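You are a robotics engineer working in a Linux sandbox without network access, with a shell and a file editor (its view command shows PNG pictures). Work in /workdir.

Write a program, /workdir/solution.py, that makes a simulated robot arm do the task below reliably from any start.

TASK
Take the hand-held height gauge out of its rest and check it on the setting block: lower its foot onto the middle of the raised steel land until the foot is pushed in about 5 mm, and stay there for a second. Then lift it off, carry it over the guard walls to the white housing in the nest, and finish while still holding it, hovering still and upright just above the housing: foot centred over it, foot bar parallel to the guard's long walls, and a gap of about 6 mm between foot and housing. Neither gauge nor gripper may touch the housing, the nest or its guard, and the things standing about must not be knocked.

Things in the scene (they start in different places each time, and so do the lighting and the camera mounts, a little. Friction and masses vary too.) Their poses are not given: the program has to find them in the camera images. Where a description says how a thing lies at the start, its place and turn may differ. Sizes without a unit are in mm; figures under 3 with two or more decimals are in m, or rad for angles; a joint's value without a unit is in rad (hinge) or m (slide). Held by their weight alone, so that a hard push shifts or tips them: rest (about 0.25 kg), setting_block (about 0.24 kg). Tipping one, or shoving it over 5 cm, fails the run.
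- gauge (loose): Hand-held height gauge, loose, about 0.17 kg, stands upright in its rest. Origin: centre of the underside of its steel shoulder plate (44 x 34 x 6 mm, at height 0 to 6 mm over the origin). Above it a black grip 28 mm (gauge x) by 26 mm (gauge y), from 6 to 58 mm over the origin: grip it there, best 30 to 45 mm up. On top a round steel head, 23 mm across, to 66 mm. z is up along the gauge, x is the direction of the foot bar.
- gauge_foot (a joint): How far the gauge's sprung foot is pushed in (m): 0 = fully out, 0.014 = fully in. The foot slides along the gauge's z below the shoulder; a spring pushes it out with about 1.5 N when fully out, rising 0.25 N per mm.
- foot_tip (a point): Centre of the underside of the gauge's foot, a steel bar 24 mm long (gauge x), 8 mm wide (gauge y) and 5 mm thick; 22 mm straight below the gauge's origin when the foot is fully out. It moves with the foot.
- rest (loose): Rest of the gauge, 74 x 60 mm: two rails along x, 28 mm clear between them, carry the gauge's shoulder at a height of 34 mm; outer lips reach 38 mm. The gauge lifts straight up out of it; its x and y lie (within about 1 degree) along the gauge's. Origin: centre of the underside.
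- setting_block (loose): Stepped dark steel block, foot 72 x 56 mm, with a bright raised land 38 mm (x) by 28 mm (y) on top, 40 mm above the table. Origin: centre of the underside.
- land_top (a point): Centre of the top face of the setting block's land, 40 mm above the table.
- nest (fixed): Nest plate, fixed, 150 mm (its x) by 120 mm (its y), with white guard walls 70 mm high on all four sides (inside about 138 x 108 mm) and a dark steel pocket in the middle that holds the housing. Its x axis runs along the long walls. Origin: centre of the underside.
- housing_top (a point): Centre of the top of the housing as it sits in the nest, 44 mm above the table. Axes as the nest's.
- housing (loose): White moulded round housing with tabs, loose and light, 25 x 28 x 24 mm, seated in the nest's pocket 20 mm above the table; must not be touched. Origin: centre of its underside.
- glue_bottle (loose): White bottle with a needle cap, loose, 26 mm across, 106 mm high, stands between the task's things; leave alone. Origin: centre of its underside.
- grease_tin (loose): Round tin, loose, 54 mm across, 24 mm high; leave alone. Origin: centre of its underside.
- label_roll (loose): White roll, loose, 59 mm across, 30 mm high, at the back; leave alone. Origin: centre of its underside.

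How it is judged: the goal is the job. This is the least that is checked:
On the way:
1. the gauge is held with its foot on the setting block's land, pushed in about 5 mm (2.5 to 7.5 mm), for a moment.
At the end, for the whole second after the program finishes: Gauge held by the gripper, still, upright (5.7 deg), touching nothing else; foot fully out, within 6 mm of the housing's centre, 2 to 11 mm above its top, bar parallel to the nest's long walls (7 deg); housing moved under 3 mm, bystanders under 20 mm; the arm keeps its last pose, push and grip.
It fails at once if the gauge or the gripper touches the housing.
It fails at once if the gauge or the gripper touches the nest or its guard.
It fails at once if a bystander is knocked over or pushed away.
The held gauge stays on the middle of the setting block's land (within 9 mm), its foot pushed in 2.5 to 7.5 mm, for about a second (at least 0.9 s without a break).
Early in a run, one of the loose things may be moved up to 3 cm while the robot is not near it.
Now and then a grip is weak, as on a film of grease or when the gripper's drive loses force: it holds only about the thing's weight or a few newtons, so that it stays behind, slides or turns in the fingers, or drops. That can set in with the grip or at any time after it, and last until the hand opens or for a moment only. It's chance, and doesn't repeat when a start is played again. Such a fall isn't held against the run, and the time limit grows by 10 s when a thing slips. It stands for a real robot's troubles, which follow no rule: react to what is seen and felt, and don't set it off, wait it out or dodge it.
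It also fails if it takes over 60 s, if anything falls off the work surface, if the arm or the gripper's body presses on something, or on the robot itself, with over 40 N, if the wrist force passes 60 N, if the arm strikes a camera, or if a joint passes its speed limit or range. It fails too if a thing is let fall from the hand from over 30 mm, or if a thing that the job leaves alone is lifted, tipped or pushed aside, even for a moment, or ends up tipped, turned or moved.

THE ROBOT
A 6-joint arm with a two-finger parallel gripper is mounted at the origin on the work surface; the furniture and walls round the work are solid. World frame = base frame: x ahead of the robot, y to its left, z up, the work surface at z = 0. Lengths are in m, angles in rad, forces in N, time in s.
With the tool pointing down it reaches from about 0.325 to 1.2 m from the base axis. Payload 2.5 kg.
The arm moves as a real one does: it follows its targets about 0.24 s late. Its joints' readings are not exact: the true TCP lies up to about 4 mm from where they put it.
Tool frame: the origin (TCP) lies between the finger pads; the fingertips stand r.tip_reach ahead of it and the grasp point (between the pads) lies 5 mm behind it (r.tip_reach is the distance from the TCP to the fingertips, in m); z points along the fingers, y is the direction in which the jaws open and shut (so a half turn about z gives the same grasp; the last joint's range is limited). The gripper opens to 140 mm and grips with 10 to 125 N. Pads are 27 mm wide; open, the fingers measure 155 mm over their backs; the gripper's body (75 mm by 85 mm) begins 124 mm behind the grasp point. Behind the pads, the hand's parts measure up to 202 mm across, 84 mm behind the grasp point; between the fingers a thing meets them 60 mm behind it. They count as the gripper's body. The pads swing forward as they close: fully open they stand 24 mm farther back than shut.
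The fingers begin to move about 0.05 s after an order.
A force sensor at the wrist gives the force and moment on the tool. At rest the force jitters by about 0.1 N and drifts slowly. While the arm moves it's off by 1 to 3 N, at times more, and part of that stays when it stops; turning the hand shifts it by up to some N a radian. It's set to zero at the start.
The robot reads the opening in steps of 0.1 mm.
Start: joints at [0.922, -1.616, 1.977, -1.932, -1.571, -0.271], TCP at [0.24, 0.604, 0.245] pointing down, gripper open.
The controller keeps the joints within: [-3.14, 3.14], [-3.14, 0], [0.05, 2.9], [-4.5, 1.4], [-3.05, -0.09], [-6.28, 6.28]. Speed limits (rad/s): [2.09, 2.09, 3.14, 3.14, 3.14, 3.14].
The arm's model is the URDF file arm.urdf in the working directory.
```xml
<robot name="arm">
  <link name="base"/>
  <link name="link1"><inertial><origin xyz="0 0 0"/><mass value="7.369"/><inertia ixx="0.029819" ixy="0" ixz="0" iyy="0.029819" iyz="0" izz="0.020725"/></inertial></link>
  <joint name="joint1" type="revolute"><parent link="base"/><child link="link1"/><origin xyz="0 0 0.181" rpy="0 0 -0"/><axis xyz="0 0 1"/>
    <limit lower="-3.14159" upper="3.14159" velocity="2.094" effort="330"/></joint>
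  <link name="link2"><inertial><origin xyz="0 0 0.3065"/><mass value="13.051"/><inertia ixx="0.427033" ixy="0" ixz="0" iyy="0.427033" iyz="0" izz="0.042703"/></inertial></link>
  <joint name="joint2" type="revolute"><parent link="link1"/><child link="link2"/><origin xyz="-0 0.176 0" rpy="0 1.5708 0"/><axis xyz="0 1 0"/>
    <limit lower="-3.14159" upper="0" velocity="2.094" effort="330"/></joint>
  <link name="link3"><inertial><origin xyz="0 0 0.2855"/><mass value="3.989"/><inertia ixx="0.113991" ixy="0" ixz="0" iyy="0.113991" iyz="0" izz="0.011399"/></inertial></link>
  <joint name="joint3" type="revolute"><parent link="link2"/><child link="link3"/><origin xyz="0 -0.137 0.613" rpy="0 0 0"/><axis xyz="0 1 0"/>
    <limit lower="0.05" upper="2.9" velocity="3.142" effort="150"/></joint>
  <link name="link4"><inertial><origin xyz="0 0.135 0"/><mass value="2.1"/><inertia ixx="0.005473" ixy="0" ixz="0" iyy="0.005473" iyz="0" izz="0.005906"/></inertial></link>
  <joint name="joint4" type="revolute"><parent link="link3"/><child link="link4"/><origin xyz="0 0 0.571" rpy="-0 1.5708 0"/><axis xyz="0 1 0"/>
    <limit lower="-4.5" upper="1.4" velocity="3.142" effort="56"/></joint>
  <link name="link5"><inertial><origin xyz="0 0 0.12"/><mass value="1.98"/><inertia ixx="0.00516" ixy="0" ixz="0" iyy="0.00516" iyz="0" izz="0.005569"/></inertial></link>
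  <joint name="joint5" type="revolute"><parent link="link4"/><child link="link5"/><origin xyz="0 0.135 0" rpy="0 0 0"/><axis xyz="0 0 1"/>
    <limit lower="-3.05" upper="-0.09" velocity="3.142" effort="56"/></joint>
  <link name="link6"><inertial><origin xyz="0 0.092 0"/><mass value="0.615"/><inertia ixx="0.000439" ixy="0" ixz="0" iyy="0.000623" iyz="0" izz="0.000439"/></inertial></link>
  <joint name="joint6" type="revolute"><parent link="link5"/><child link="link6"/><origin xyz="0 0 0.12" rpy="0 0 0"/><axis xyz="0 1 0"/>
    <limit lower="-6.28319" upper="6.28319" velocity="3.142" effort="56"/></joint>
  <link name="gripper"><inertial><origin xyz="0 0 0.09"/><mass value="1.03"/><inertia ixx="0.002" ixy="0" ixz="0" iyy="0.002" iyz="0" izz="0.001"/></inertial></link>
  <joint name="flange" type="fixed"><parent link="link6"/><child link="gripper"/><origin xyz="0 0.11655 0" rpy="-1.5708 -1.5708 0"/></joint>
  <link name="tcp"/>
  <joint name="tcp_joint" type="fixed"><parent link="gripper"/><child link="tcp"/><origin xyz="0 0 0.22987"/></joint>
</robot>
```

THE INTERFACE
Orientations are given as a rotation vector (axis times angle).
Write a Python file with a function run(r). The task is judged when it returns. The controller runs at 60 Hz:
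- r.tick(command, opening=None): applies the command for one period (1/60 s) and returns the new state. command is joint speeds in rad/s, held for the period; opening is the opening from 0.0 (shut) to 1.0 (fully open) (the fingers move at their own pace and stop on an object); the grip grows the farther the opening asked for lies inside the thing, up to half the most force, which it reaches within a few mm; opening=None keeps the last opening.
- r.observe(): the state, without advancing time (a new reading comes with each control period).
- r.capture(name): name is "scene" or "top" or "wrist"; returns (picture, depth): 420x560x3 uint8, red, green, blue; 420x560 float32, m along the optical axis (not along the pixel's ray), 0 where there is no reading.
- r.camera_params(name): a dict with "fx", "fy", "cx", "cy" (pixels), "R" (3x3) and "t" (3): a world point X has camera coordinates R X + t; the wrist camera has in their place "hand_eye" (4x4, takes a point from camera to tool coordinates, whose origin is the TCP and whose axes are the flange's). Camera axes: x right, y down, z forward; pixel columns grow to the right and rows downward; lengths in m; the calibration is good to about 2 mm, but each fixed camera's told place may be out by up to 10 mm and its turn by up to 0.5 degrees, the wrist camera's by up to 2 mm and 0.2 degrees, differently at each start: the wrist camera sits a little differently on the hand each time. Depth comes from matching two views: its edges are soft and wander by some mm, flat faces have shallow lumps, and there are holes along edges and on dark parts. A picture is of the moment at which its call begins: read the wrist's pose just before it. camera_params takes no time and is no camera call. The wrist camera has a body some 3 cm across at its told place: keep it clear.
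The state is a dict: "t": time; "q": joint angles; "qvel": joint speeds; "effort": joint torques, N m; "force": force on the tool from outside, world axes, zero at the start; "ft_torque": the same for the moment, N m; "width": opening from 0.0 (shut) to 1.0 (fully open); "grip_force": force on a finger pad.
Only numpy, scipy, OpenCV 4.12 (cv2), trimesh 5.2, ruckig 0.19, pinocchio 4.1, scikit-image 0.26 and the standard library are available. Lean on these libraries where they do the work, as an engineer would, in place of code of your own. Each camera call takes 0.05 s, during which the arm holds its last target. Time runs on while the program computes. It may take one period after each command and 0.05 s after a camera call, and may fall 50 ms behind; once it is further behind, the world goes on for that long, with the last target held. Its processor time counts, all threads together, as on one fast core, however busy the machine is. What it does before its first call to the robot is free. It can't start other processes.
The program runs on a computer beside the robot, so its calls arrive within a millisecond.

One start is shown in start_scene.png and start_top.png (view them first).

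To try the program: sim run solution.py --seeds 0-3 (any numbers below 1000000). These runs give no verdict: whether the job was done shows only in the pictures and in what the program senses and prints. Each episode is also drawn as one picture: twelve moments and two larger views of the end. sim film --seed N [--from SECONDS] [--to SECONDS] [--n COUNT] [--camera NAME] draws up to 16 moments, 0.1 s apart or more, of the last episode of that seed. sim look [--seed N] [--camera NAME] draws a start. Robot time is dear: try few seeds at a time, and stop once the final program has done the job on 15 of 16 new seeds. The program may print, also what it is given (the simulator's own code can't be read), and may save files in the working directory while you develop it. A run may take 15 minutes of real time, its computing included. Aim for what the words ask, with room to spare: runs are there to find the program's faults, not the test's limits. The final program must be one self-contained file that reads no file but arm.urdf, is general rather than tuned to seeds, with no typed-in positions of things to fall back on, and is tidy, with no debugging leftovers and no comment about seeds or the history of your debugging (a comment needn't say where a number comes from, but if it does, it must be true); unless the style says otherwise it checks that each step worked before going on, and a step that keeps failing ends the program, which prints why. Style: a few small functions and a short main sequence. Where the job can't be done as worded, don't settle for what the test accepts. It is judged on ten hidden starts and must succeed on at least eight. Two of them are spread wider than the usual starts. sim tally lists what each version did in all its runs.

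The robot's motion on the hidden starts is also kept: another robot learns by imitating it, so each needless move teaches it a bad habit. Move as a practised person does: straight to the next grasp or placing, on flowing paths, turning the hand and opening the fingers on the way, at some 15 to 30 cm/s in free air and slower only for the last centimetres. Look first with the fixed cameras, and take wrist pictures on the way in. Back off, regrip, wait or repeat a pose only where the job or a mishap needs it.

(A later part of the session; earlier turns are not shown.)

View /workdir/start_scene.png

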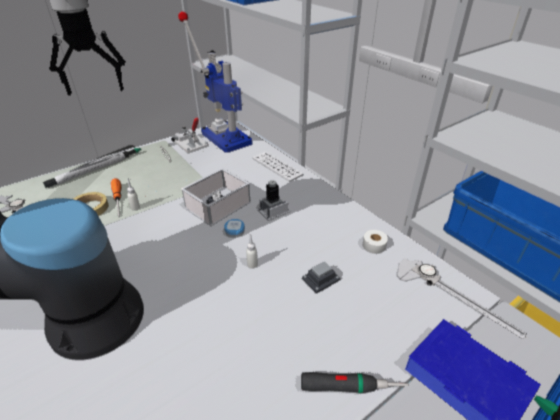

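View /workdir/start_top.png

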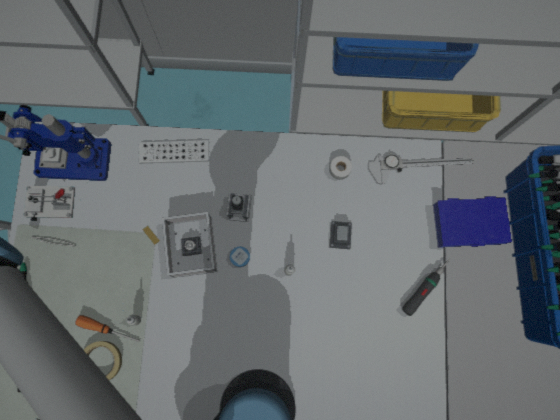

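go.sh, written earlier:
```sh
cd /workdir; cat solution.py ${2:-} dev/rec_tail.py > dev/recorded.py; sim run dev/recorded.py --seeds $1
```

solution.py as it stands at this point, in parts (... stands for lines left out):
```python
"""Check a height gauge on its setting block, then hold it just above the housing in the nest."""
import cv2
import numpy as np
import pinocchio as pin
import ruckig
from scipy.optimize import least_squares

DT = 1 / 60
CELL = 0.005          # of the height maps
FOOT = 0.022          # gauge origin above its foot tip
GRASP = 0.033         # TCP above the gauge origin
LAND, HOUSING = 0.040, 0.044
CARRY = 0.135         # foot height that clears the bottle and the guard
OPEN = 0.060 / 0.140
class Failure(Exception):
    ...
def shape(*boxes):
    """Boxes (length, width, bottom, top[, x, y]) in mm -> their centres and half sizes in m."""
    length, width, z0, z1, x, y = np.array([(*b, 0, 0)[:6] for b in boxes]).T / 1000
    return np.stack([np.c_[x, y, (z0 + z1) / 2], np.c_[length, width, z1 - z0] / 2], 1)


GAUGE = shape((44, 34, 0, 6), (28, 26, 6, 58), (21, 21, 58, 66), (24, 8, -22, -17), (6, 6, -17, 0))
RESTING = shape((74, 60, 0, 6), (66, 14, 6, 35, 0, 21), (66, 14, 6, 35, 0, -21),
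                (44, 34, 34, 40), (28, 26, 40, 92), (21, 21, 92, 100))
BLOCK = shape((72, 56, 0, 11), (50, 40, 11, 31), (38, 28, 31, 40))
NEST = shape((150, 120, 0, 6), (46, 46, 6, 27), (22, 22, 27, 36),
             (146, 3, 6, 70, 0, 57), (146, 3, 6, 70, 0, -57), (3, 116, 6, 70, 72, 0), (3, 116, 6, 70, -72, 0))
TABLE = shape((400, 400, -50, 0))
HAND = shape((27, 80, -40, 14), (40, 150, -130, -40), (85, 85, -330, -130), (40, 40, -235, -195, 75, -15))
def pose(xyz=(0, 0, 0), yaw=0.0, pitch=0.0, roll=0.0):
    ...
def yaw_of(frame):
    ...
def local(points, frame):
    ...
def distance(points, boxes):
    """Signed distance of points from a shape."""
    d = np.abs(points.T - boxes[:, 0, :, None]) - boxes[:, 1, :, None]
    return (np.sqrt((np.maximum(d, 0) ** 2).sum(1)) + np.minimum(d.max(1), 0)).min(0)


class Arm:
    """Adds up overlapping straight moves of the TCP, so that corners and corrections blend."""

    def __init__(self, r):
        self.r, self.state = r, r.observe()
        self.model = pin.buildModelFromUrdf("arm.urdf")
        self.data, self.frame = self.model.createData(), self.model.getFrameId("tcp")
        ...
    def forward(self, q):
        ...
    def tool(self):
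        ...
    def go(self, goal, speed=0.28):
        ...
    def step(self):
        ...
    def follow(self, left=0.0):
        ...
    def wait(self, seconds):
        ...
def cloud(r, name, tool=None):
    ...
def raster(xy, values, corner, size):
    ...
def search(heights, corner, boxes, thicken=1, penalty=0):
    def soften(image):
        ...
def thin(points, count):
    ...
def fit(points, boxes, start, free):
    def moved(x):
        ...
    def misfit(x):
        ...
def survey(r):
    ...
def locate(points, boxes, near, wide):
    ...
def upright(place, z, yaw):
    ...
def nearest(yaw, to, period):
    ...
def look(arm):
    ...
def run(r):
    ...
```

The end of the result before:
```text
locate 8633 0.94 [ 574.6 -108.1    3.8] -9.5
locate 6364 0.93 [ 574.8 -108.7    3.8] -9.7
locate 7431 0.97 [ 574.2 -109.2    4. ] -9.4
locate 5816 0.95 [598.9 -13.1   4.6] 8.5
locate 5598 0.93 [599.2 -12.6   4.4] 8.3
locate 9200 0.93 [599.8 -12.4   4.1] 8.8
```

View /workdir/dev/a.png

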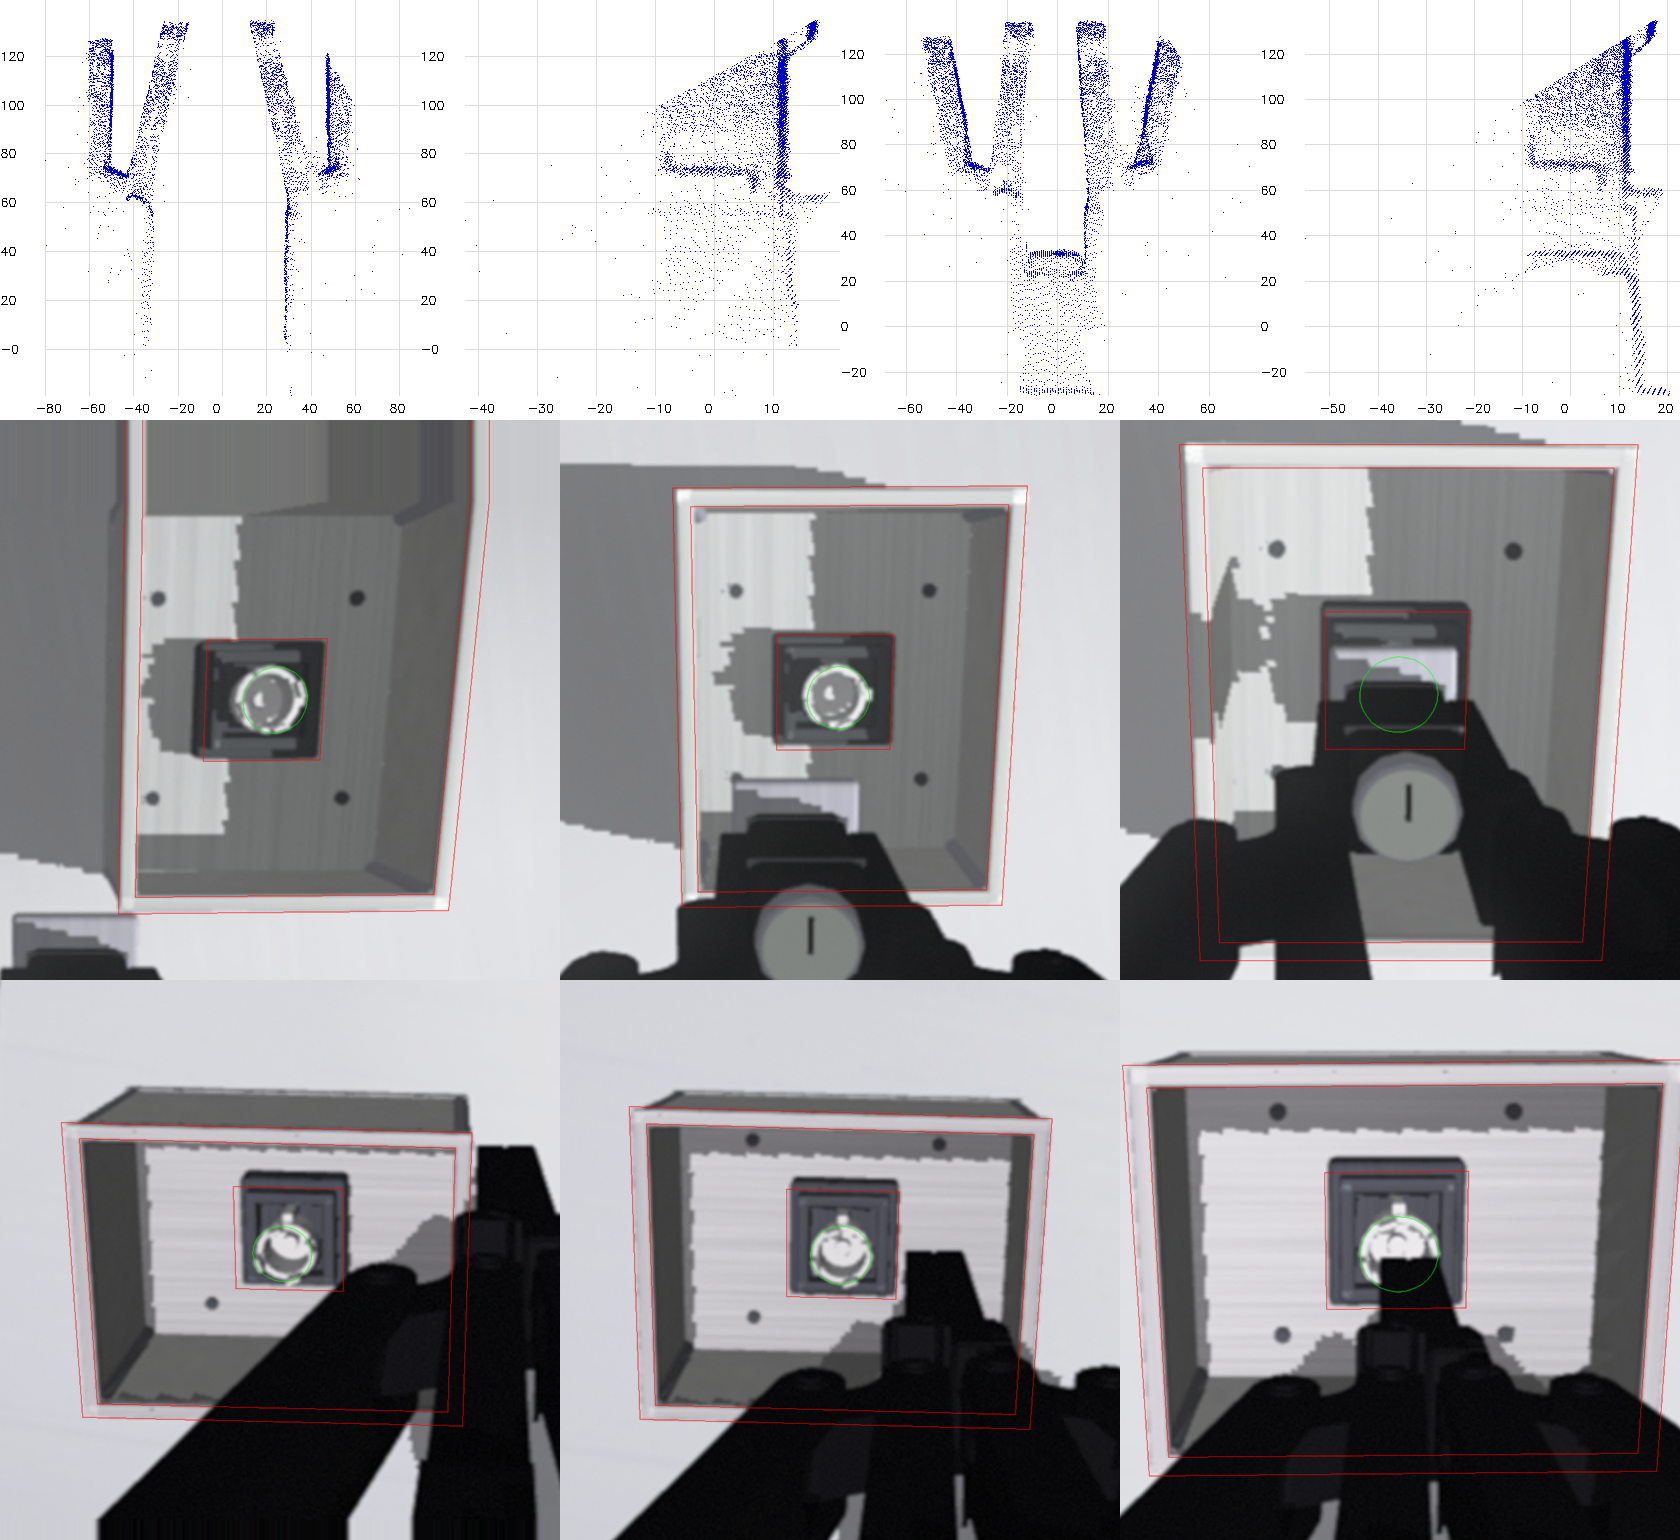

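```bash
cd /workdir; cat > solution.py <<'E'
"""Check a height gauge on its setting block, then hold it just above the housing in the nest.

The top camera finds the things roughly. On the way in, the wrist camera fits box models to them
and to the gauge in the hand, so that its calibration errors cancel. The land is found by touch.
"""
from dataclasses import dataclass

import cv2
import numpy as np
import pinocchio as pin
import ruckig
from scipy.optimize import least_squares
from scipy.spatial import KDTree

DT = 1 / 60
CELL = 0.005                        # of the height maps
FOOT = 0.022                        # gauge origin above its foot tip
SEAT, LAND, HOUSING = 0.034, 0.040, 0.044
CARRY = 0.135 + FOOT                # height of the gauge origin that clears bottle and guard
PUSH, GAP = 0.005, 0.006
STROKE, OPEN = 0.140, 0.060
QUARTERS = np.pi / 2 * np.arange(4)


class Failure(Exception):
    """The job cannot go on."""


class Slip(Exception):
    """The gauge has moved in the fingers or left them."""


# ---------------------------------------------------------------- geometry

def pose(xyz=(0, 0, 0), yaw=0.0, pitch=0.0, roll=0.0):
    return pin.SE3(pin.rpy.rpyToMatrix(roll, pitch, yaw), np.array(xyz, float))


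def yaw_of(frame):
    return np.arctan2(frame.rotation[1, 0], frame.rotation[0, 0])


def angle(a, b):
    return np.linalg.norm(pin.log3(a.rotation.T @ b.rotation))


def apart(a, b):
    return np.linalg.norm(a.translation - b.translation)


def local(points, frame):
    return (points - frame.translation) @ frame.rotation


def shape(*boxes):
    """Boxes (length, width, bottom, top[, x, y]) in mm -> their centres and half sizes in m."""
    length, width, z0, z1, x, y = np.array([(*box, 0, 0)[:6] for box in boxes]).T / 1000
    return np.stack([np.c_[x, y, (z0 + z1) / 2], np.c_[length, width, z1 - z0] / 2], 1)


def distance(points, boxes, frame):
    """Signed distance of points from a shape placed at frame."""
    d = np.abs(local(points, frame).T - boxes[:, 0, :, None]) - boxes[:, 1, :, None]
    return (np.sqrt((np.maximum(d, 0) ** 2).sum(1)) + np.minimum(d.max(1), 0)).min(0)


GAUGE = shape((44, 34, 0, 6), (28, 26, 6, 58), (21, 21, 58, 66), (24, 8, -22, -17), (6, 6, -17, 0))
REST = shape((74, 60, 0, 6), (66, 14, 6, 35, 0, 21), (66, 14, 6, 35, 0, -21))
GAUGE_IN_REST = np.r_[REST, GAUGE[:3] + [[0, 0, SEAT], [0, 0, 0]]]
BLOCK = shape((72, 56, 0, 11), (50, 40, 11, 31), (38, 28, 31, 40))
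NEST = shape((150, 120, 0, 6), (46, 46, 6, 27), (22, 22, 27, 36), (146, 3, 6, 70, 0, 57),
             (146, 3, 6, 70, 0, -57), (3, 116, 6, 70, 72, 0), (3, 116, 6, 70, -72, 0))
TABLE = shape((400, 400, -50, 0))
HAND = shape((27, 78, -55, 14), (40, 126, -130, -55), (90, 110, -400, -130), (40, 40, -235, -195, 75, -15))
GRIP = pose([0, 0, 0.033], roll=np.pi)      # the gauge in tool coordinates, held from above


# ---------------------------------------------------------------- motion

class Arm:
    """Adds up overlapping straight moves of the TCP, so that corners and corrections blend."""

    def __init__(self, r):
        self.r, self.state = r, r.observe()
        self.model = pin.buildModelFromUrdf("arm.urdf")
        self.data, self.tcp = self.model.createData(), self.model.getFrameId("tcp")
        self.q = self.state["q"].copy()
        self.origin = self.goal = self.forward(self.q)
        self.moves, self.clock, self.opening = [], 0.0, OPEN
        self.held = self.grasped = None     # the gauge in tool coordinates: now, and when gripped

    def forward(self, q):
        pin.framesForwardKinematics(self.model, self.data, q)
        return self.data.oMf[self.tcp].copy()

    def towards(self, q, goal, most):
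        """A joint step from q towards a tool pose, no larger than `most` in any joint."""
        now = self.forward(q)
        error = np.r_[goal.translation - now.translation, pin.log3(goal.rotation @ now.rotation.T)]
        jacobian = pin.computeFrameJacobian(self.model, self.data, q, self.tcp, pin.LOCAL_WORLD_ALIGNED)
        change = np.linalg.solve(jacobian, error)
        return change / max(1, np.abs(change).max() / most)

    def allows(self, q):
        return np.all((q > self.model.lowerPositionLimit + 0.1) & (q < self.model.upperPositionLimit - 0.1))

    def reaches(self, goal):
        q = self.q.copy()
        for _ in range(20):
            q += self.towards(q, goal, 0.3)
        return self.allows(q) and apart(self.forward(q), goal) < 0.001

    def tool(self):
        return self.forward(self.r.observe()["q"])

    def span(self):
        """Width of what is between the pads, allowing for their give."""
        return self.state["width"] * STROKE + self.state["grip_force"] * 3.1e-5

    def go(self, goal, speed=0.28):
        shift = goal.translation - self.goal.translation
        turn = pin.log3(goal.rotation @ self.goal.rotation.T)
        length = max(np.linalg.norm(shift), 0.2 * np.linalg.norm(turn), 1e-6)
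        limits, profile = ruckig.InputParameter(1), ruckig.Trajectory(1)
        limits.target_position = [length]
        limits.max_velocity, limits.max_acceleration, limits.max_jerk = [speed], [0.8], [5.0]
        ruckig.Ruckig(1).calculate(limits, profile)
        self.moves.append((self.clock, profile, shift / length, turn / length))
        self.goal = goal

    def step(self, pace=1.0):
        self.clock += pace * DT
        position, rotation = self.origin.translation.copy(), self.origin.rotation
        for start, profile, shift, turn in self.moves:
            s = profile.at_time(min(self.clock - start, profile.duration))[0][0]
            position, rotation = position + s * shift, pin.exp3(s * turn) @ rotation
        radius = np.hypot(*position[:2])
        if radius < 0.33:                   # bend the path round the base
            position[:2] *= (0.33 - 0.025 * np.tanh((0.33 - radius) / 0.025)) / radius
        change = self.towards(self.q, pin.SE3(rotation, position), 1.7 * DT)
        if not self.allows(self.q + change):
            raise Failure("the path leaves the range of a joint")
        self.q += change
        self.state = self.r.tick(change / DT, self.opening / STROKE)
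        if self.held is not None and self.span() < 0.0245:
            self.held = None
            raise Slip("the gauge left the fingers")

    def left(self):
        return max((start + profile.duration for start, profile, *_ in self.moves), default=0) - self.clock

    def follow(self, left=0.0):
        """Run the moves until `left` seconds of them remain; less than 0 lets the arm settle."""
        while self.left() > left:
            self.step()

    def wait(self, seconds):
        for _ in range(round(seconds / DT)):
            self.step()

    def halt(self):
        for pace in np.linspace(1, 0, 10):
            self.step(pace)
        self.origin = self.goal = self.forward(self.q)
        self.moves = []


# ---------------------------------------------------------------- vision

def unproject(depth, camera, keep):
    v, u = np.nonzero(keep)
    z = depth[v, u].astype(float)
    return np.c_[(u - camera["cx"]) / camera["fx"] * z, (v - camera["cy"]) / camera["fy"] * z, z]


def thin(points, count):
    return points[::max(1, round(len(points) / count))]


def raster(points, values, corner, size):
    """The largest value that falls into each cell of a map of the table."""
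    cells = np.rint((points[:, :2] - corner) / CELL).astype(int)
    inside = ((cells >= 0) & (cells < size)).all(1)
    image = np.zeros(size, np.float32)
    np.maximum.at(image, tuple(cells[inside].T), np.float32(values[inside]))
    return image


def search(heights, corner, boxes, thicken=1, penalty=0):
    """Score (1 = perfect) and pose of a shape's best match in a height map."""
    def soften(image):
        return cv2.GaussianBlur(cv2.dilate(image, np.ones((thicken, thicken))), (0, 0), 0.8)

    heights, best = soften(heights * (heights > 0.01)), (-np.inf, None)
    n = int(np.hypot(*boxes[0, 1, :2]) / CELL) + 2
    grid = np.mgrid[-n:n + 1, -n:n + 1, :1].reshape(3, -1).T * CELL
    for yaw in np.radians(np.arange(-90, 90, 10)):
        xy = local(grid, pose(yaw=yaw)).T[:2]
        covered = (np.abs(xy - boxes[:, 0, :2, None]) < boxes[:, 1, :2, None] + 0.001).all(1)
        model = soften(np.float32(covered * boxes.sum(1)[:, 2:]).max(0).reshape(2 * n + 1, -1))
        gain = (2 * cv2.matchTemplate(heights, model, cv2.TM_CCORR)
                - cv2.matchTemplate(heights ** 2, np.float32(model > 0.001), cv2.TM_CCORR))
        score = np.pad(gain / (model ** 2).sum(), n, constant_values=-1) - penalty
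        if score.max() > best[0]:
            cell = np.unravel_index(score.argmax(), score.shape)
            best = score.max(), pose([*(corner + CELL * np.array(cell)), 0], yaw)
    return best


def fit(points, boxes, start, free):
    """Fit a shape by the free ones of x, y, z and the turns about them -> share of points on it, pose."""
    def moved(x):
        change = np.zeros(6)
        change[free] = x
        return pin.SE3(pin.exp3(30 * change[3:]) @ start.rotation, start.translation + change[:3])

    def misfit(x):
        d = distance(points, boxes, moved(x))
        return d / np.sqrt(1 + np.abs(d) / 0.002 + (d / 0.005) ** 2)

    if len(points) < 60:
        return 0.0, start
    found = moved(least_squares(misfit, np.zeros(len(free)), x_scale=0.005, max_nfev=15, ftol=1e-4).x)
    return np.mean(np.abs(distance(points, boxes, found)) < 0.003), found


@dataclass
class Thing:
    """Something that stands on the table, and where it was last seen."""
    name: str
    boxes: np.ndarray
    place: pin.SE3

    def fitted(self, points, start):
        points = points[(np.abs(local(points, start)[:, :2]) < self.boxes[0, 1, :2] + 0.008).all(1)]
        low = points[:, 2] < 0.018
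        sample = np.r_[thin(points[low], 150), thin(points[~low], 450)]
        return fit(sample, np.r_[self.boxes, TABLE], start, [0, 1, 2, 5])

    def find(self, points, least_score):
        """Search wrist points for it within some 5 cm of its place."""
        n = int(np.hypot(*self.boxes[0, 1, :2]) / CELL) + 13
        corner = self.place.translation[:2] - n * CELL
        score, start = search(raster(points, points[:, 2], corner, (2 * n + 1,) * 2), corner, self.boxes)
        if score < least_score:
            print("DBG miss", self.name, score)
            return False
        start = pose([0, 0, np.percentile(points[:, 2], 30)]) * start
        share, place = max((self.fitted(points, start * pose(yaw=turn)) for turn in QUARTERS[:2]),
                           key=lambda result: result[0])
        print("DBG find", self.name, round(score, 2), round(share, 2), (place.translation * 1e3).round(1), np.degrees(yaw_of(place)).round(1))
        if share > 0.85:
            self.place = place
        return share > 0.85

    def refine(self, points):
        share, place = self.fitted(points, self.place)
        print("DBG refine", self.name, round(share, 2), (place.translation * 1e3).round(1), np.degrees(yaw_of(place)).round(1))
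        if share > 0.8 and apart(place, self.place) < 0.008:
            self.place = place


@dataclass
class Scene:
    nest: Thing
    rest: Thing
    block: Thing
    clutter: np.ndarray     # raised points of everything else


def survey(r):
    """Find nest, gauge and block in the top camera's height map."""
    (picture, depth), camera = r.capture("top"), r.camera_params("top")
    points = local(unproject(depth, camera, depth > 0), pin.SE3(camera["R"], camera["t"]))
    sample, plane = thin(points[np.hypot(*points.T[:2]) < 0.8], 4000), np.zeros(3)
    terms = np.c_[sample[:, :2], np.ones(len(sample))]
    for band in (0.03, 0.012, 0.006):
        flat = np.abs(sample[:, 2] - terms @ plane) < band
        plane = np.linalg.lstsq(terms[flat], sample[flat, 2])[0]
    points[:, 2] -= points[:, :2] @ plane[:2] + plane[2]

    corner, size = np.array([0.15, -0.65]), (140, 260)
    light = raster(points, picture[depth > 0].max(1), corner, size)
    pale = np.clip(cv2.blur(light, (9, 9)) / np.maximum(cv2.medianBlur(np.uint8(light), 31), 1) - 0.75, 0, 1)
    points, things = points[(points[:, 2] > 0.01) & (points[:, 2] < 0.4)], []
    for name, boxes, penalty in (("nest", NEST, 0), ("gauge", GAUGE_IN_REST, 0), ("setting block", BLOCK, pale)):
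        score, place = search(raster(points, np.minimum(points[:, 2], 0.15), corner, size), corner, boxes, 3, penalty)
        print("DBG survey", name, round(score, 2), place.translation, np.degrees(yaw_of(place)).round())
        if score < 0.6:
            raise Failure(f"the top camera does not see the {name}")
        things.append(Thing(name, boxes, place))
        points = points[distance(points * [1, 1, 0], boxes[:1], place) > 0.012]
    return Scene(*things, thin(points[points[:, 2] > 0.015], 8000))


def wrist_points(arm):
    """The tool's pose and the wrist camera's points in tool coordinates, without smeared edges."""
    tool = arm.tool()
    depth, camera = arm.r.capture("wrist")[1], arm.r.camera_params("wrist")
    keep = (depth > 0) & (cv2.dilate(depth, np.ones((5, 5))) - depth < 0.010)
    keep[1::2] = keep[:, 1::2] = False
    return tool, local(unproject(depth, camera, keep), pin.SE3(camera["hand_eye"]).inverse())


def between_pads(tool, points, guess):
    """The gauge in tool coordinates if it is near the guess or has slid down from there, else None."""
    points = points[np.abs(points[:, 1]) < 0.014]
    points = points[np.linalg.norm(points - guess.translation, axis=1) < 0.09]
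    middle = thin(points[np.abs(points[:, 1]) < 0.009], 500)
    down = -tool.rotation[2] * [1, 0, 1]
    start = max((pose(down * slide) * guess for slide in np.arange(-0.01, 0.04, 0.0025)),
                key=lambda frame: np.sum(np.abs(distance(middle, GAUGE, frame)) < 0.002))
    middle = middle[distance(middle, GAUGE, start) < 0.006]
    share, found = fit(middle, GAUGE, start, [0, 2, 4])
    print("DBG pads", len(middle), round(share, 2), (found.translation * 1e3).round(1), np.degrees(angle(found, guess)).round(1), end=" ")
    if angle(found, guess) < np.radians(3):
        share, found = fit(middle, GAUGE, start, [0, 2])
    head = points[np.linalg.norm((local(points, found) - [0, 0, 0.066]) / [0.014, 0.014, 0.003], axis=1) < 1]
    if len(head) > 200:                     # shows how far the camera is off sideways
        found.translation[1] = head[:, 1].mean()
    print(len(head), (found.translation * 1e3).round(1))
    return found if share > 0.7 else None


def look(arm, slack=0.003):
    """World points round the hand. Measures the held gauge too: more than `slack` is a slip."""
    tool, points = wrist_points(arm)
    outside = points[:, 2] > 0.02
    if arm.held is not None:
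        found = between_pads(tool, points, arm.held)
        if found is None:
            arm.held = None
            raise Slip("the gauge is not seen in the fingers")
        arm.held = found
        if max(apart(found, arm.grasped), 0.03 * angle(found, arm.grasped)) > slack:
            raise Slip("the gauge slid in the fingers")
        outside &= np.linalg.norm(points - found.translation, axis=1) > 0.035
    return local(points[outside], tool.inverse())


def fallen_gauge(points, scene):
    """Pose of the gauge among the wrist points that nothing known explains, or None."""
    table = np.percentile(points[:, 2], 30)
    points = points[points[:, 2] > table + 0.008]
    for thing in (scene.nest, scene.rest, scene.block):
        points = points[distance(points, thing.boxes, thing.place) > 0.005]
    points = points[KDTree(scene.clutter[:, :2]).query(points[:, :2])[0] > 0.012]
    corner = np.array([-1.0, -1.0])
    count, labels = cv2.connectedComponents(np.uint8(raster(points, points[:, 2], corner, (400, 400)) > 0))
    label = labels[tuple(np.clip(np.rint((points[:, :2] - corner) / CELL).astype(int), 0, 399).T)]
    fits = []
    for blob in (thin(points[label == k], 400) for k in range(1, count) if np.sum(label == k) > 200):
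        centre, top = blob.mean(0), np.percentile(blob[:, 2], 95)
        along = np.linalg.svd(blob[:, :2] - centre[:2], full_matrices=False)[2][0]
        yaw = np.arctan2(along[1], along[0])
        starts = [pose([*centre[:2], top - 0.066], yaw + turn / 2) for turn in QUARTERS]
        starts += [pose(centre - [0, 0, 0.012], yaw + end, np.pi / 2) * pose([0, 0, -0.027], side)
                   for end in QUARTERS[::2] for side in QUARTERS[:2]]
        fits += [fit(blob, GAUGE, start, list(range(6))) for start in starts]
    print("DBG fallen", [round(f[0], 2) for f in fits])
    share, gauge = max(fits, key=lambda result: result[0], default=(0, None))
    return gauge if share > 0.85 else None


# ---------------------------------------------------------------- skills

def easiest(arm, tools, obstacles, margin):
    """The reachable tool pose that keeps clear of the obstacles with the least turning."""
    def cost(tool):
        natural = pose(yaw=np.arctan2(*tool.translation[1::-1]), roll=np.pi)
        near = obstacles[np.abs(obstacles - tool.translation).max(1) < 0.35]
        touching = np.sum(distance(near, HAND, tool) < margin)
        return angle(tool, arm.goal) ** 2 + angle(tool, natural) ** 2 + 0.5 * touching

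    for tool in sorted(tools, key=cost):
        if arm.reaches(tool):
            return tool
    raise Failure("the arm cannot reach there")


def aim(arm, scene, thing, height):
    """Tool pose that puts the gauge, held or yet to be gripped, upright at a height over a thing."""
    if arm.held is None:
        grip, yaws = GRIP, yaw_of(thing.place) + QUARTERS
    else:
        grip, yaws = arm.held, yaw_of((thing if thing is scene.rest else scene.nest).place) + QUARTERS[::2]
    tools = [pose(thing.place.translation + [0, 0, height], yaw) * grip.inverse() for yaw in yaws]
    return easiest(arm, tools, scene.clutter, 0.015)


def raised(tool, by):
    return pose([0, 0, by]) * tool


def approach(arm, scene, thing, height):
    """Fly to a thing and start down to a height over it, correcting by wrist pictures on the way."""
    arm.go(raised(aim(arm, scene, thing, height), CARRY - height))
    for left, least_score in ((0.45, 0.75), (0.15, 0.5), (-0.3, 0.3)):
        arm.follow(left)
        if thing.find(look(arm), least_score):
            break
    else:
        raise Failure(f"the wrist camera does not see the {thing.name}")
    tool = aim(arm, scene, thing, height)
    arm.go(raised(tool, CARRY - height))
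    arm.follow(0.4)
    arm.go(tool, 0.2)
    arm.follow(0.35)
    thing.refine(look(arm))
    arm.go(aim(arm, scene, thing, height))


def grip(arm, guess):
    """Close on the gauge, expected at `guess` in tool coordinates, and measure how it is held."""
    arm.follow(-0.2)
    arm.opening = 0.0
    for _ in range(60):
        arm.step()
        if arm.state["grip_force"] > 3:
            break
    arm.wait(0.1)
    print("DBG grip", arm.state["t"], arm.span(), arm.state["grip_force"])
    if not 0.0245 < arm.span() < 0.030:
        raise Slip("the fingers did not close on the gauge's grip")
    if (arm.span() > 0.027) != (abs(guess.rotation[1, 0]) > 0.7):   # the grip is 28 by 26 mm
        guess = guess * pose(yaw=np.pi / 2)
    arm.held = arm.grasped = between_pads(*wrist_points(arm), guess)
    if arm.held is None:
        raise Slip("the gauge is not seen in the fingers")


def lift(arm, slack=0.003):
    """Start up to carrying height and see that the gauge comes along."""
    arm.go(raised(arm.goal, max(CARRY - (arm.goal * arm.held).translation[2], 0)))
    arm.follow(0.45)
    look(arm, slack)


def touch_down(arm, expected):
    """Creep down until the force steps up -> the gauge's height then, and the force before."""
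    arm.follow(0.1)
    arm.go(raised(arm.goal, expected - PUSH - (arm.goal * arm.held).translation[2]), 0.012)
    forces = []
    while arm.left() > -0.3:
        arm.step()
        forces.append(arm.state["force"][2])
        height = (arm.tool() * arm.held).translation[2]
        if len(forces) > 10 and height < expected + 0.004 and min(forces[-3:]) > np.median(forces[-11:-4]) + 1.0:
            return height + 0.0005, np.median(forces[-11:-4])
    look(arm)
    raise Failure("the foot does not meet the land")


def put_back(arm, scene):
    """Return the gauge to its rest and let go."""
    slack, clear = 0.03, SEAT + 0.02
    if apart(arm.goal * arm.held, scene.rest.place * pose([0, 0, SEAT])) > 0.02:
        lift(arm, slack)
        arm.follow(0.2)
        arm.go(raised(aim(arm, scene, scene.rest, SEAT), CARRY - SEAT))
        arm.follow(0.2)
    look(arm, slack)
    arm.go(aim(arm, scene, scene.rest, clear), 0.2)
    arm.follow()
    scene.rest.refine(look(arm, slack))
    arm.go(aim(arm, scene, scene.rest, SEAT + 0.002), 0.1)
    arm.follow(-0.3)


def seek(arm, scene):
    """Look for the gauge from above the place where it was lost -> its pose, and the points seen."""
    arm.opening = STROKE
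    above = pose([*arm.goal.translation[:2], 0.25], yaw_of(arm.goal), roll=np.pi)
    arm.go(raised(arm.goal, 0.25 - arm.goal.translation[2]))
    for back in (0.0, 0.14):
        arm.follow(0.4)
        arm.go(above * pose([-back, 0, 0]))
        arm.follow(-0.3)
        points = look(arm)
        for thing in (scene.nest, scene.block):
            thing.find(points, 0.7)
        gauge = fallen_gauge(points, scene)
        if gauge is not None:
            return gauge, points
    raise Failure("the gauge is lost")


def retrieve(arm, scene):
    """Grip the gauge where it has come to rest: from above if it stands, slantwise if it lies."""
    gauge, points = seek(arm, scene)
    print("DBG gauge", gauge)
    if gauge.rotation[2, 2] > np.cos(np.radians(6)):
        gauge = pose(gauge.translation, yaw_of(gauge))
    if gauge.rotation[2, 2] > np.cos(np.radians(40)):
        holds = [GRIP.inverse()]
    else:
        holds = [pose([0.007, 0, 0.033], pitch=lean) * pose(yaw=np.pi, roll=np.pi) for lean in np.radians([50, 65])]
    tools = [gauge * pose(yaw=turn) * hold for turn in QUARTERS for hold in holds]
    obstacles = np.r_[thin(points[distance(points, GAUGE, gauge) > 0.008], 15000), scene.clutter]
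    tool = easiest(arm, [tool for tool in tools if tool.rotation[2, 2] < -0.5], obstacles, 0.002)
    print("DBG touching", np.sum(distance(obstacles, HAND, tool) < 0.0))
    if np.sum(distance(obstacles, HAND, tool) < 0) > 20:
        raise Failure("there is no room to grip the fallen gauge")
    arm.opening = OPEN
    arm.go(raised(tool, 0.18 - tool.translation[2]))
    arm.follow(0.2)
    arm.go(tool, 0.15)
    grip(arm, tool.inverse() * gauge)


def standing(arm, scene):
    """The gauge's pose if the rest or the land carries it, else None."""
    if arm.held is not None:
        gauge = arm.tool() * arm.held
        for thing, height in ((scene.rest, SEAT), (scene.block, LAND + FOOT)):
            offset = gauge.translation - thing.place.translation - [0, 0, height]
            if np.hypot(*offset[:2]) < 0.01 and offset[2] < 0.006:
                return pose(gauge.translation - [0, 0, offset[2]], yaw_of(gauge))
    return None


# ---------------------------------------------------------------- steps of the job

def pick_up(arm, scene):
    approach(arm, scene, scene.rest, SEAT)
    scene.rest.boxes = REST
    grip(arm, GRIP)


def check_on_block(arm, scene):
    lift(arm)
    approach(arm, scene, scene.block, LAND + FOOT + 0.006)
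    contact, unloaded = touch_down(arm, scene.block.place.translation[2] + LAND + FOOT)
    print("DBG contact", contact - (scene.block.place.translation[2] + LAND + FOOT))
    for _ in range(3):
        arm.go(raised(arm.goal, contact - PUSH - (arm.goal * arm.held).translation[2]), 0.012)
        arm.follow()
        arm.wait(1.1)
        look(arm)
        pushed = contact - (arm.tool() * arm.held).translation[2]
        print("DBG pushed", pushed, arm.state["force"][2] - unloaded)
        if abs(pushed - PUSH) < 0.0015 and 1.5 < arm.state["force"][2] - unloaded < 4.5:
            return
    raise Failure("the foot does not stay pushed in")


def hover_over_housing(arm, scene):
    height = HOUSING + GAP + FOOT
    lift(arm)
    approach(arm, scene, scene.nest, height)
    for _ in range(3):
        arm.follow(-0.45)
        scene.nest.refine(look(arm))
        tool = aim(arm, scene, scene.nest, height)
        print("DBG final", (tool.translation - arm.tool().translation) * 1e3, np.degrees(angle(tool, arm.tool())))
        if apart(tool, arm.tool()) < 0.002 and angle(tool, arm.tool()) < np.radians(3):
            return
        arm.go(tool, 0.03)
    raise Failure("the gauge does not settle over the housing")


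def regrip(arm, scene):
    """After a slip: get the gauge standing, and grip it afresh from above."""
    for _ in range(3):
        gauge = standing(arm, scene)
        if gauge is None and arm.held is not None:
            arm.halt()
            put_back(arm, scene)
            gauge = standing(arm, scene)
        arm.held, arm.opening = None, OPEN
        arm.halt()
        arm.wait(0.15)
        if gauge is not None:
            tool, points = wrist_points(arm)
            found = between_pads(tool, points, tool.inverse() * gauge)
            if found is not None and apart(tool * found, gauge) < 0.008:
                place = tool * found
                arm.go(easiest(arm, [pose(place.translation, yaw_of(gauge) + turn) * GRIP.inverse() for turn in QUARTERS
                                     if abs((tool.rotation.T @ pose(yaw=yaw_of(gauge) + turn).rotation)[1, 1]) > 0.7],
                               scene.clutter, 0.0), 0.2)
                return grip(arm, GRIP)
        retrieve(arm, scene)
        if arm.held.rotation[2, 2] < -0.95:
            return
    raise Failure("the gauge does not stay upright")


def run(r):
    arm, steps = Arm(r), [pick_up, check_on_block, hover_over_housing]
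    try:
        scene = survey(r)
        for _ in range(5):
            try:
                while steps:
                    steps[0](arm, scene)
                    steps.pop(0)
                print("Done: the gauge is checked and hovers over the housing.")
                return
            except Slip as slip:
                print(f"{arm.state['t']:.1f} s: {slip}; gripping again.")
                steps = [regrip] + [step for step in steps if step not in (pick_up, regrip)]
        raise Failure("the gauge keeps slipping")
    except Failure as failure:
        print(f"Stopped: {failure}.")
E
bash dev/go.sh 0-3
```

```text
seed 0: ran (14.32 s, 0.47 s of it while the program computed)
  peaks (forces smoothed over 0.04 s; joint_speed as a share of its limit): {'wrist_N': 13.08, 'joint_speed': 0.26}
  printed:
    DBG survey nest 0.84 [ 0.435 -0.345  0.   ] -20.0
    DBG survey gauge 0.96 [0.565 0.385 0.   ] 60.0
    DBG survey setting block 0.97 [0.53  0.035 0.   ] -10.0
    DBG find gauge 0.9 0.98 [551.8 384.5   2.6] -23.3
    DBG refine gauge 0.97 [552.8 382.9   2.7] -23.8
    DBG grip 3.5583 0.02813600480651856 62.41950988769531
    DBG pads 237 0.98 [ 0.8  0.  33.5] 1.1 483 [ 0.2 -1.1 33.5]
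    DBG pads 296 1.0 [ 0.5 -1.1 33.4] 0.4 463 [ 0.2 -0.8 33.4]
    DBG pads 436 1.0 [ 0.3 -0.8 33.3] 0.7 463 [-0.2 -1.  33.3]
    DBG find setting block 0.83 0.96 [525.4  17.    2.1] -8.1
    DBG pads 421 1.0 [ 0.2 -1.  33.5] 0.3 459 [-0.  -1.  33.5]
    DBG refine setting block 0.99 [526.2  16.7   1.9] -4.4
    DBG contact 0.0010963071242721528
    DBG pads 288 1.0 [-0.1 -1.  33.3] 0.1 446 [-0.2 -1.2 33.3]
    DBG pushed 0.004804039972429348 2.4954963422262493
    DBG pads 280 1.0 [ 0.3 -1.2 33.4] 0.6 452 [-0.  -1.  33.4]
    DBG pads 434 1.0 [-0.1 -1.  33.4] 0.1 478 [-0.1 -1.1 33.4]
    DBG miss nest 0.3225185
    DBG pads 419 1.0 [ 0.  -1.1 33.4] 0.0 464 [ 0.  -1.2 33.4]
    DBG miss nest 0.45106003
    DBG pads 435 0.99 [-0.1 -1.2 33.5] 0.0 470 [-0.1 -0.9 33.5]
    DBG find nest 0.69 0.94 [ 430.4 -341.     1.9] -21.9
    DBG pads 440 1.0 [ 0.1 -0.9 33.5] 0.1 451 [-0.  -0.9 33.4]
    DBG refine nest 0.94 [ 430.2 -340.4    2. ] -21.8
    DBG pads 292 1.0 [ 0.  -0.9 33.4] 0.0 467 [ 0.  -1.1 33.4]
    DBG refine nest 0.96 [ 430.2 -340.6    2.2] -21.9
    DBG final [ 0.26758063 -0.33735813  0.03302462] 0.12627113971498874
    Done: the gauge is checked and hovers over the housing.
    dev/r_218489253.pkl
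seed 1: ran (16.31 s, 0.42 s of it while the program computed)
  peaks (forces smoothed over 0.04 s; joint_speed as a share of its limit): {'wrist_N': 16.01, 'joint_speed': 0.3}
  printed:
    DBG survey nest 0.76 [ 0.45 -0.32  0.  ] -10.0
    DBG survey gauge 0.95 [ 0.55 -0.12  0.  ] -70.0
    DBG survey setting block 0.96 [0.54 0.26 0.  ] -20.0
    DBG find gauge 0.88 0.97 [ 550.5 -125.3    3.5] 16.0
    DBG refine gauge 0.96 [ 550.5 -125.5    3.2] 16.2
    DBG grip 4.825 0.026131798163414002 62.12252140045166
    DBG pads 243 0.99 [ 0.6  0.  34.1] 0.3 489 [ 0.4 -2.1 34.1]
    DBG pads 314 1.0 [ 0.5 -2.1 33.6] 0.2 467 [ 0.4 -2.8 33.5]
    DBG pads 477 1.0 [ 0.3 -2.8 33.5] 0.2 476 [ 0.4 -2.9 33.5]
    DBG find setting block 0.96 0.99 [568.5 239.9   3.1] -16.5
    DBG pads 468 1.0 [ 0.5 -2.9 33.5] 0.1 458 [ 0.4 -2.6 33.5]
    DBG refine setting block 0.97 [569.4 240.3   3. ] -16.0
    DBG contact 0.0004249548941318154
    DBG pads 318 1.0 [ 0.3 -2.6 33.6] 0.1 475 [ 0.4 -2.6 33.6]
    DBG pushed 0.005070244345579872 3.3468693372186076
    DBG pads 323 0.99 [-0.1 -2.6 35.3] 0.5 479 [ 0.2 -2.6 35.3]
    DBG pads 475 1.0 [-0.1 -2.6 36.5] 0.5 468 [ 0.3 -2.5 36.5]
    DBG miss nest 0.5491087
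    DBG pads 464 1.0 [-0.5 -2.5 36.4] 0.9 474 [ 0.2 -2.4 36.5]
    DBG find nest 0.58 0.93 [ 455.2 -323.4    3.3] 3.0
    DBG pads 469 1.0 [-0.3 -2.4 36.4] 0.7 465 [ 0.2 -2.5 36.4]
    DBG refine nest 0.93 [ 454.1 -323.7    2.9] 2.3
    DBG pads 238 1.0 [-0.5 -2.5 36.4] 1.1 477 [ 0.2 -2.5 36.4]
    DBG refine nest 0.98 [ 454.6 -323.5    3.1] 1.9
    DBG final [0.52992054 0.05893048 0.19149632] 0.4152014611664926
    Done: the gauge is checked and hovers over the housing.
    dev/r_218493329.pkl
seed 2: ran (15.82 s, 0.49 s of it while the program computed)
  peaks (forces smoothed over 0.04 s; joint_speed as a share of its limit): {'wrist_N': 16.76, 'joint_speed': 0.35}
  printed:
    DBG survey nest 0.84 [0.455 0.31  0.   ] -20.0
    DBG survey gauge 0.96 [ 0.475 -0.225  0.   ] -10.0
    DBG survey setting block 0.97 [0.675 0.025 0.   ] -10.0
    DBG find gauge 0.93 0.96 [ 468.8 -222.9    3.2] -12.0
    DBG refine gauge 0.97 [ 469.  -223.     2.6] -13.2
    DBG grip 5.1667 0.02612759262418747 61.98685884475708
    DBG pads 230 1.0 [ 0.6  0.  33.9] 0.4 492 [ 0.9 -1.2 34. ]
    DBG pads 314 1.0 [ 0.7 -1.2 34. ] 0.2 501 [ 0.8 -1.3 34. ]
    DBG pads 450 1.0 [ 0.5 -1.3 33.9] 0.6 481 [ 0.9 -1.3 34. ]
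    DBG find setting block 0.96 1.0 [684.1  35.8   2.5] -2.0
    DBG pads 459 1.0 [ 0.9 -1.3 34.1] 0.0 490 [ 0.9 -1.4 34.1]
    DBG refine setting block 0.98 [683.8  36.4   2.6] -3.5
    DBG contact 0.0004232564659885363
    DBG pads 305 1.0 [ 0.6 -1.4 34. ] 0.3 478 [ 0.8 -1.  34. ]
    DBG pushed 0.00490642203661977 2.790633689475793
    DBG pads 315 0.99 [ 0.7 -1.  34.1] 0.2 491 [ 0.9 -1.1 34.1]
    DBG pads 456 1.0 [ 0.7 -1.1 34. ] 0.1 474 [ 0.7 -1.4 34. ]
    DBG miss nest 0.32493427
    DBG pads 460 1.0 [ 0.5 -1.4 33.9] 0.3 465 [ 0.7 -1.1 34. ]
    DBG miss nest 0.40581173
    DBG pads 466 1.0 [ 0.9 -1.1 34. ] 0.1 475 [ 1.  -1.2 34. ]
    DBG find nest 0.49 0.93 [443.3 310.2   2.8] -15.4
    DBG pads 457 1.0 [ 0.8 -1.2 34. ] 0.1 484 [ 0.7 -1.2 34. ]
    DBG refine nest 0.93 [443.2 309.9   2.5] -15.2
    DBG pads 305 1.0 [ 0.4 -1.2 34. ] 0.7 468 [ 0.8 -1.4 34.1]
    DBG refine nest 0.98 [444.1 309.7   2.7] -15.4
    DBG final [ 0.78508584 -0.30850255  0.20864103] 0.27003549075824973
    Done: the gauge is checked and hovers over the housing.
    dev/r_218495589.pkl
seed 3: ran (15.93 s, 0.52 s of it while the program computed)
  peaks (forces smoothed over 0.04 s; joint_speed as a share of its limit): {'wrist_N': 15.08, 'joint_speed': 0.3}
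  printed:
    DBG survey nest 0.8 [ 0.42 -0.26  0.  ] 0.0
    DBG survey gauge 0.97 [ 0.6   -0.105  0.   ] 10.0
    DBG survey setting block 0.97 [0.51  0.265 0.   ] 10.0
    DBG find gauge 0.91 0.98 [600.2 -87.5   2.6] 13.7
    DBG refine gauge 0.96 [600.2 -88.1   2.7] 14.5
    DBG grip 4.875 0.026129155039548876 62.037259340286255
    DBG pads 239 1.0 [-0.9  0.  33.4] 0.7 502 [-0.4 -1.  33.5]
    DBG pads 316 1.0 [-0.6 -1.  33.5] 0.6 485 [-0.2 -1.1 33.5]
    DBG pads 471 1.0 [-0.4 -1.1 33.5] 0.4 494 [-0.2 -1.2 33.5]
    DBG find setting block 0.97 1.0 [531.5 267.4   2.2] 2.2
    DBG pads 470 1.0 [-1.  -1.2 33.4] 1.0 494 [-0.3 -1.3 33.5]
    DBG refine setting block 0.98 [531.3 266.2   2.2] 0.6
    DBG contact 0.0010451423049381015
    DBG pads 316 1.0 [-0.6 -1.3 33.4] 0.5 504 [-0.2 -0.8 33.5]
    DBG pushed 0.004980742966954603 3.303891605020363
    DBG pads 324 1.0 [-0.7 -0.8 33.5] 0.9 487 [-0.2 -1.  33.5]
    DBG pads 448 1.0 [-0.8 -1.  33.4] 0.8 484 [-0.3 -0.9 33.4]
    DBG miss nest 0.44293255
    DBG pads 454 1.0 [-0.7 -0.9 33.4] 0.4 488 [-0.4 -1.3 33.5]
    DBG find nest 0.51 0.94 [ 417.8 -250.5    2.2] -0.4
    DBG pads 457 1.0 [-0.7 -1.3 33.4] 0.6 494 [-0.3 -1.4 33.4]
    DBG refine nest 0.93 [ 418.  -251.1    2. ] 0.5
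    DBG pads 301 1.0 [-0.9 -1.4 33.4] 0.9 481 [-0.3 -1.1 33.5]
    DBG refine nest 0.98 [ 419.3 -251.9    2.4] 1.5
    DBG final [ 1.36709892 -0.5987997   0.3744709 ] 0.9966757698332893
    Done: the gauge is checked and hovers over the housing.
    dev/r_218489591.pkl
seed 0 drawn, picture: /workdir/pics/film_13_0.png
seed 1 drawn, picture: /workdir/pics/film_13_1.png
seed 2 drawn, picture: /workdir/pics/film_13_2.png
seed 3 drawn, picture: /workdir/pics/film_13_3.png
4 run
```

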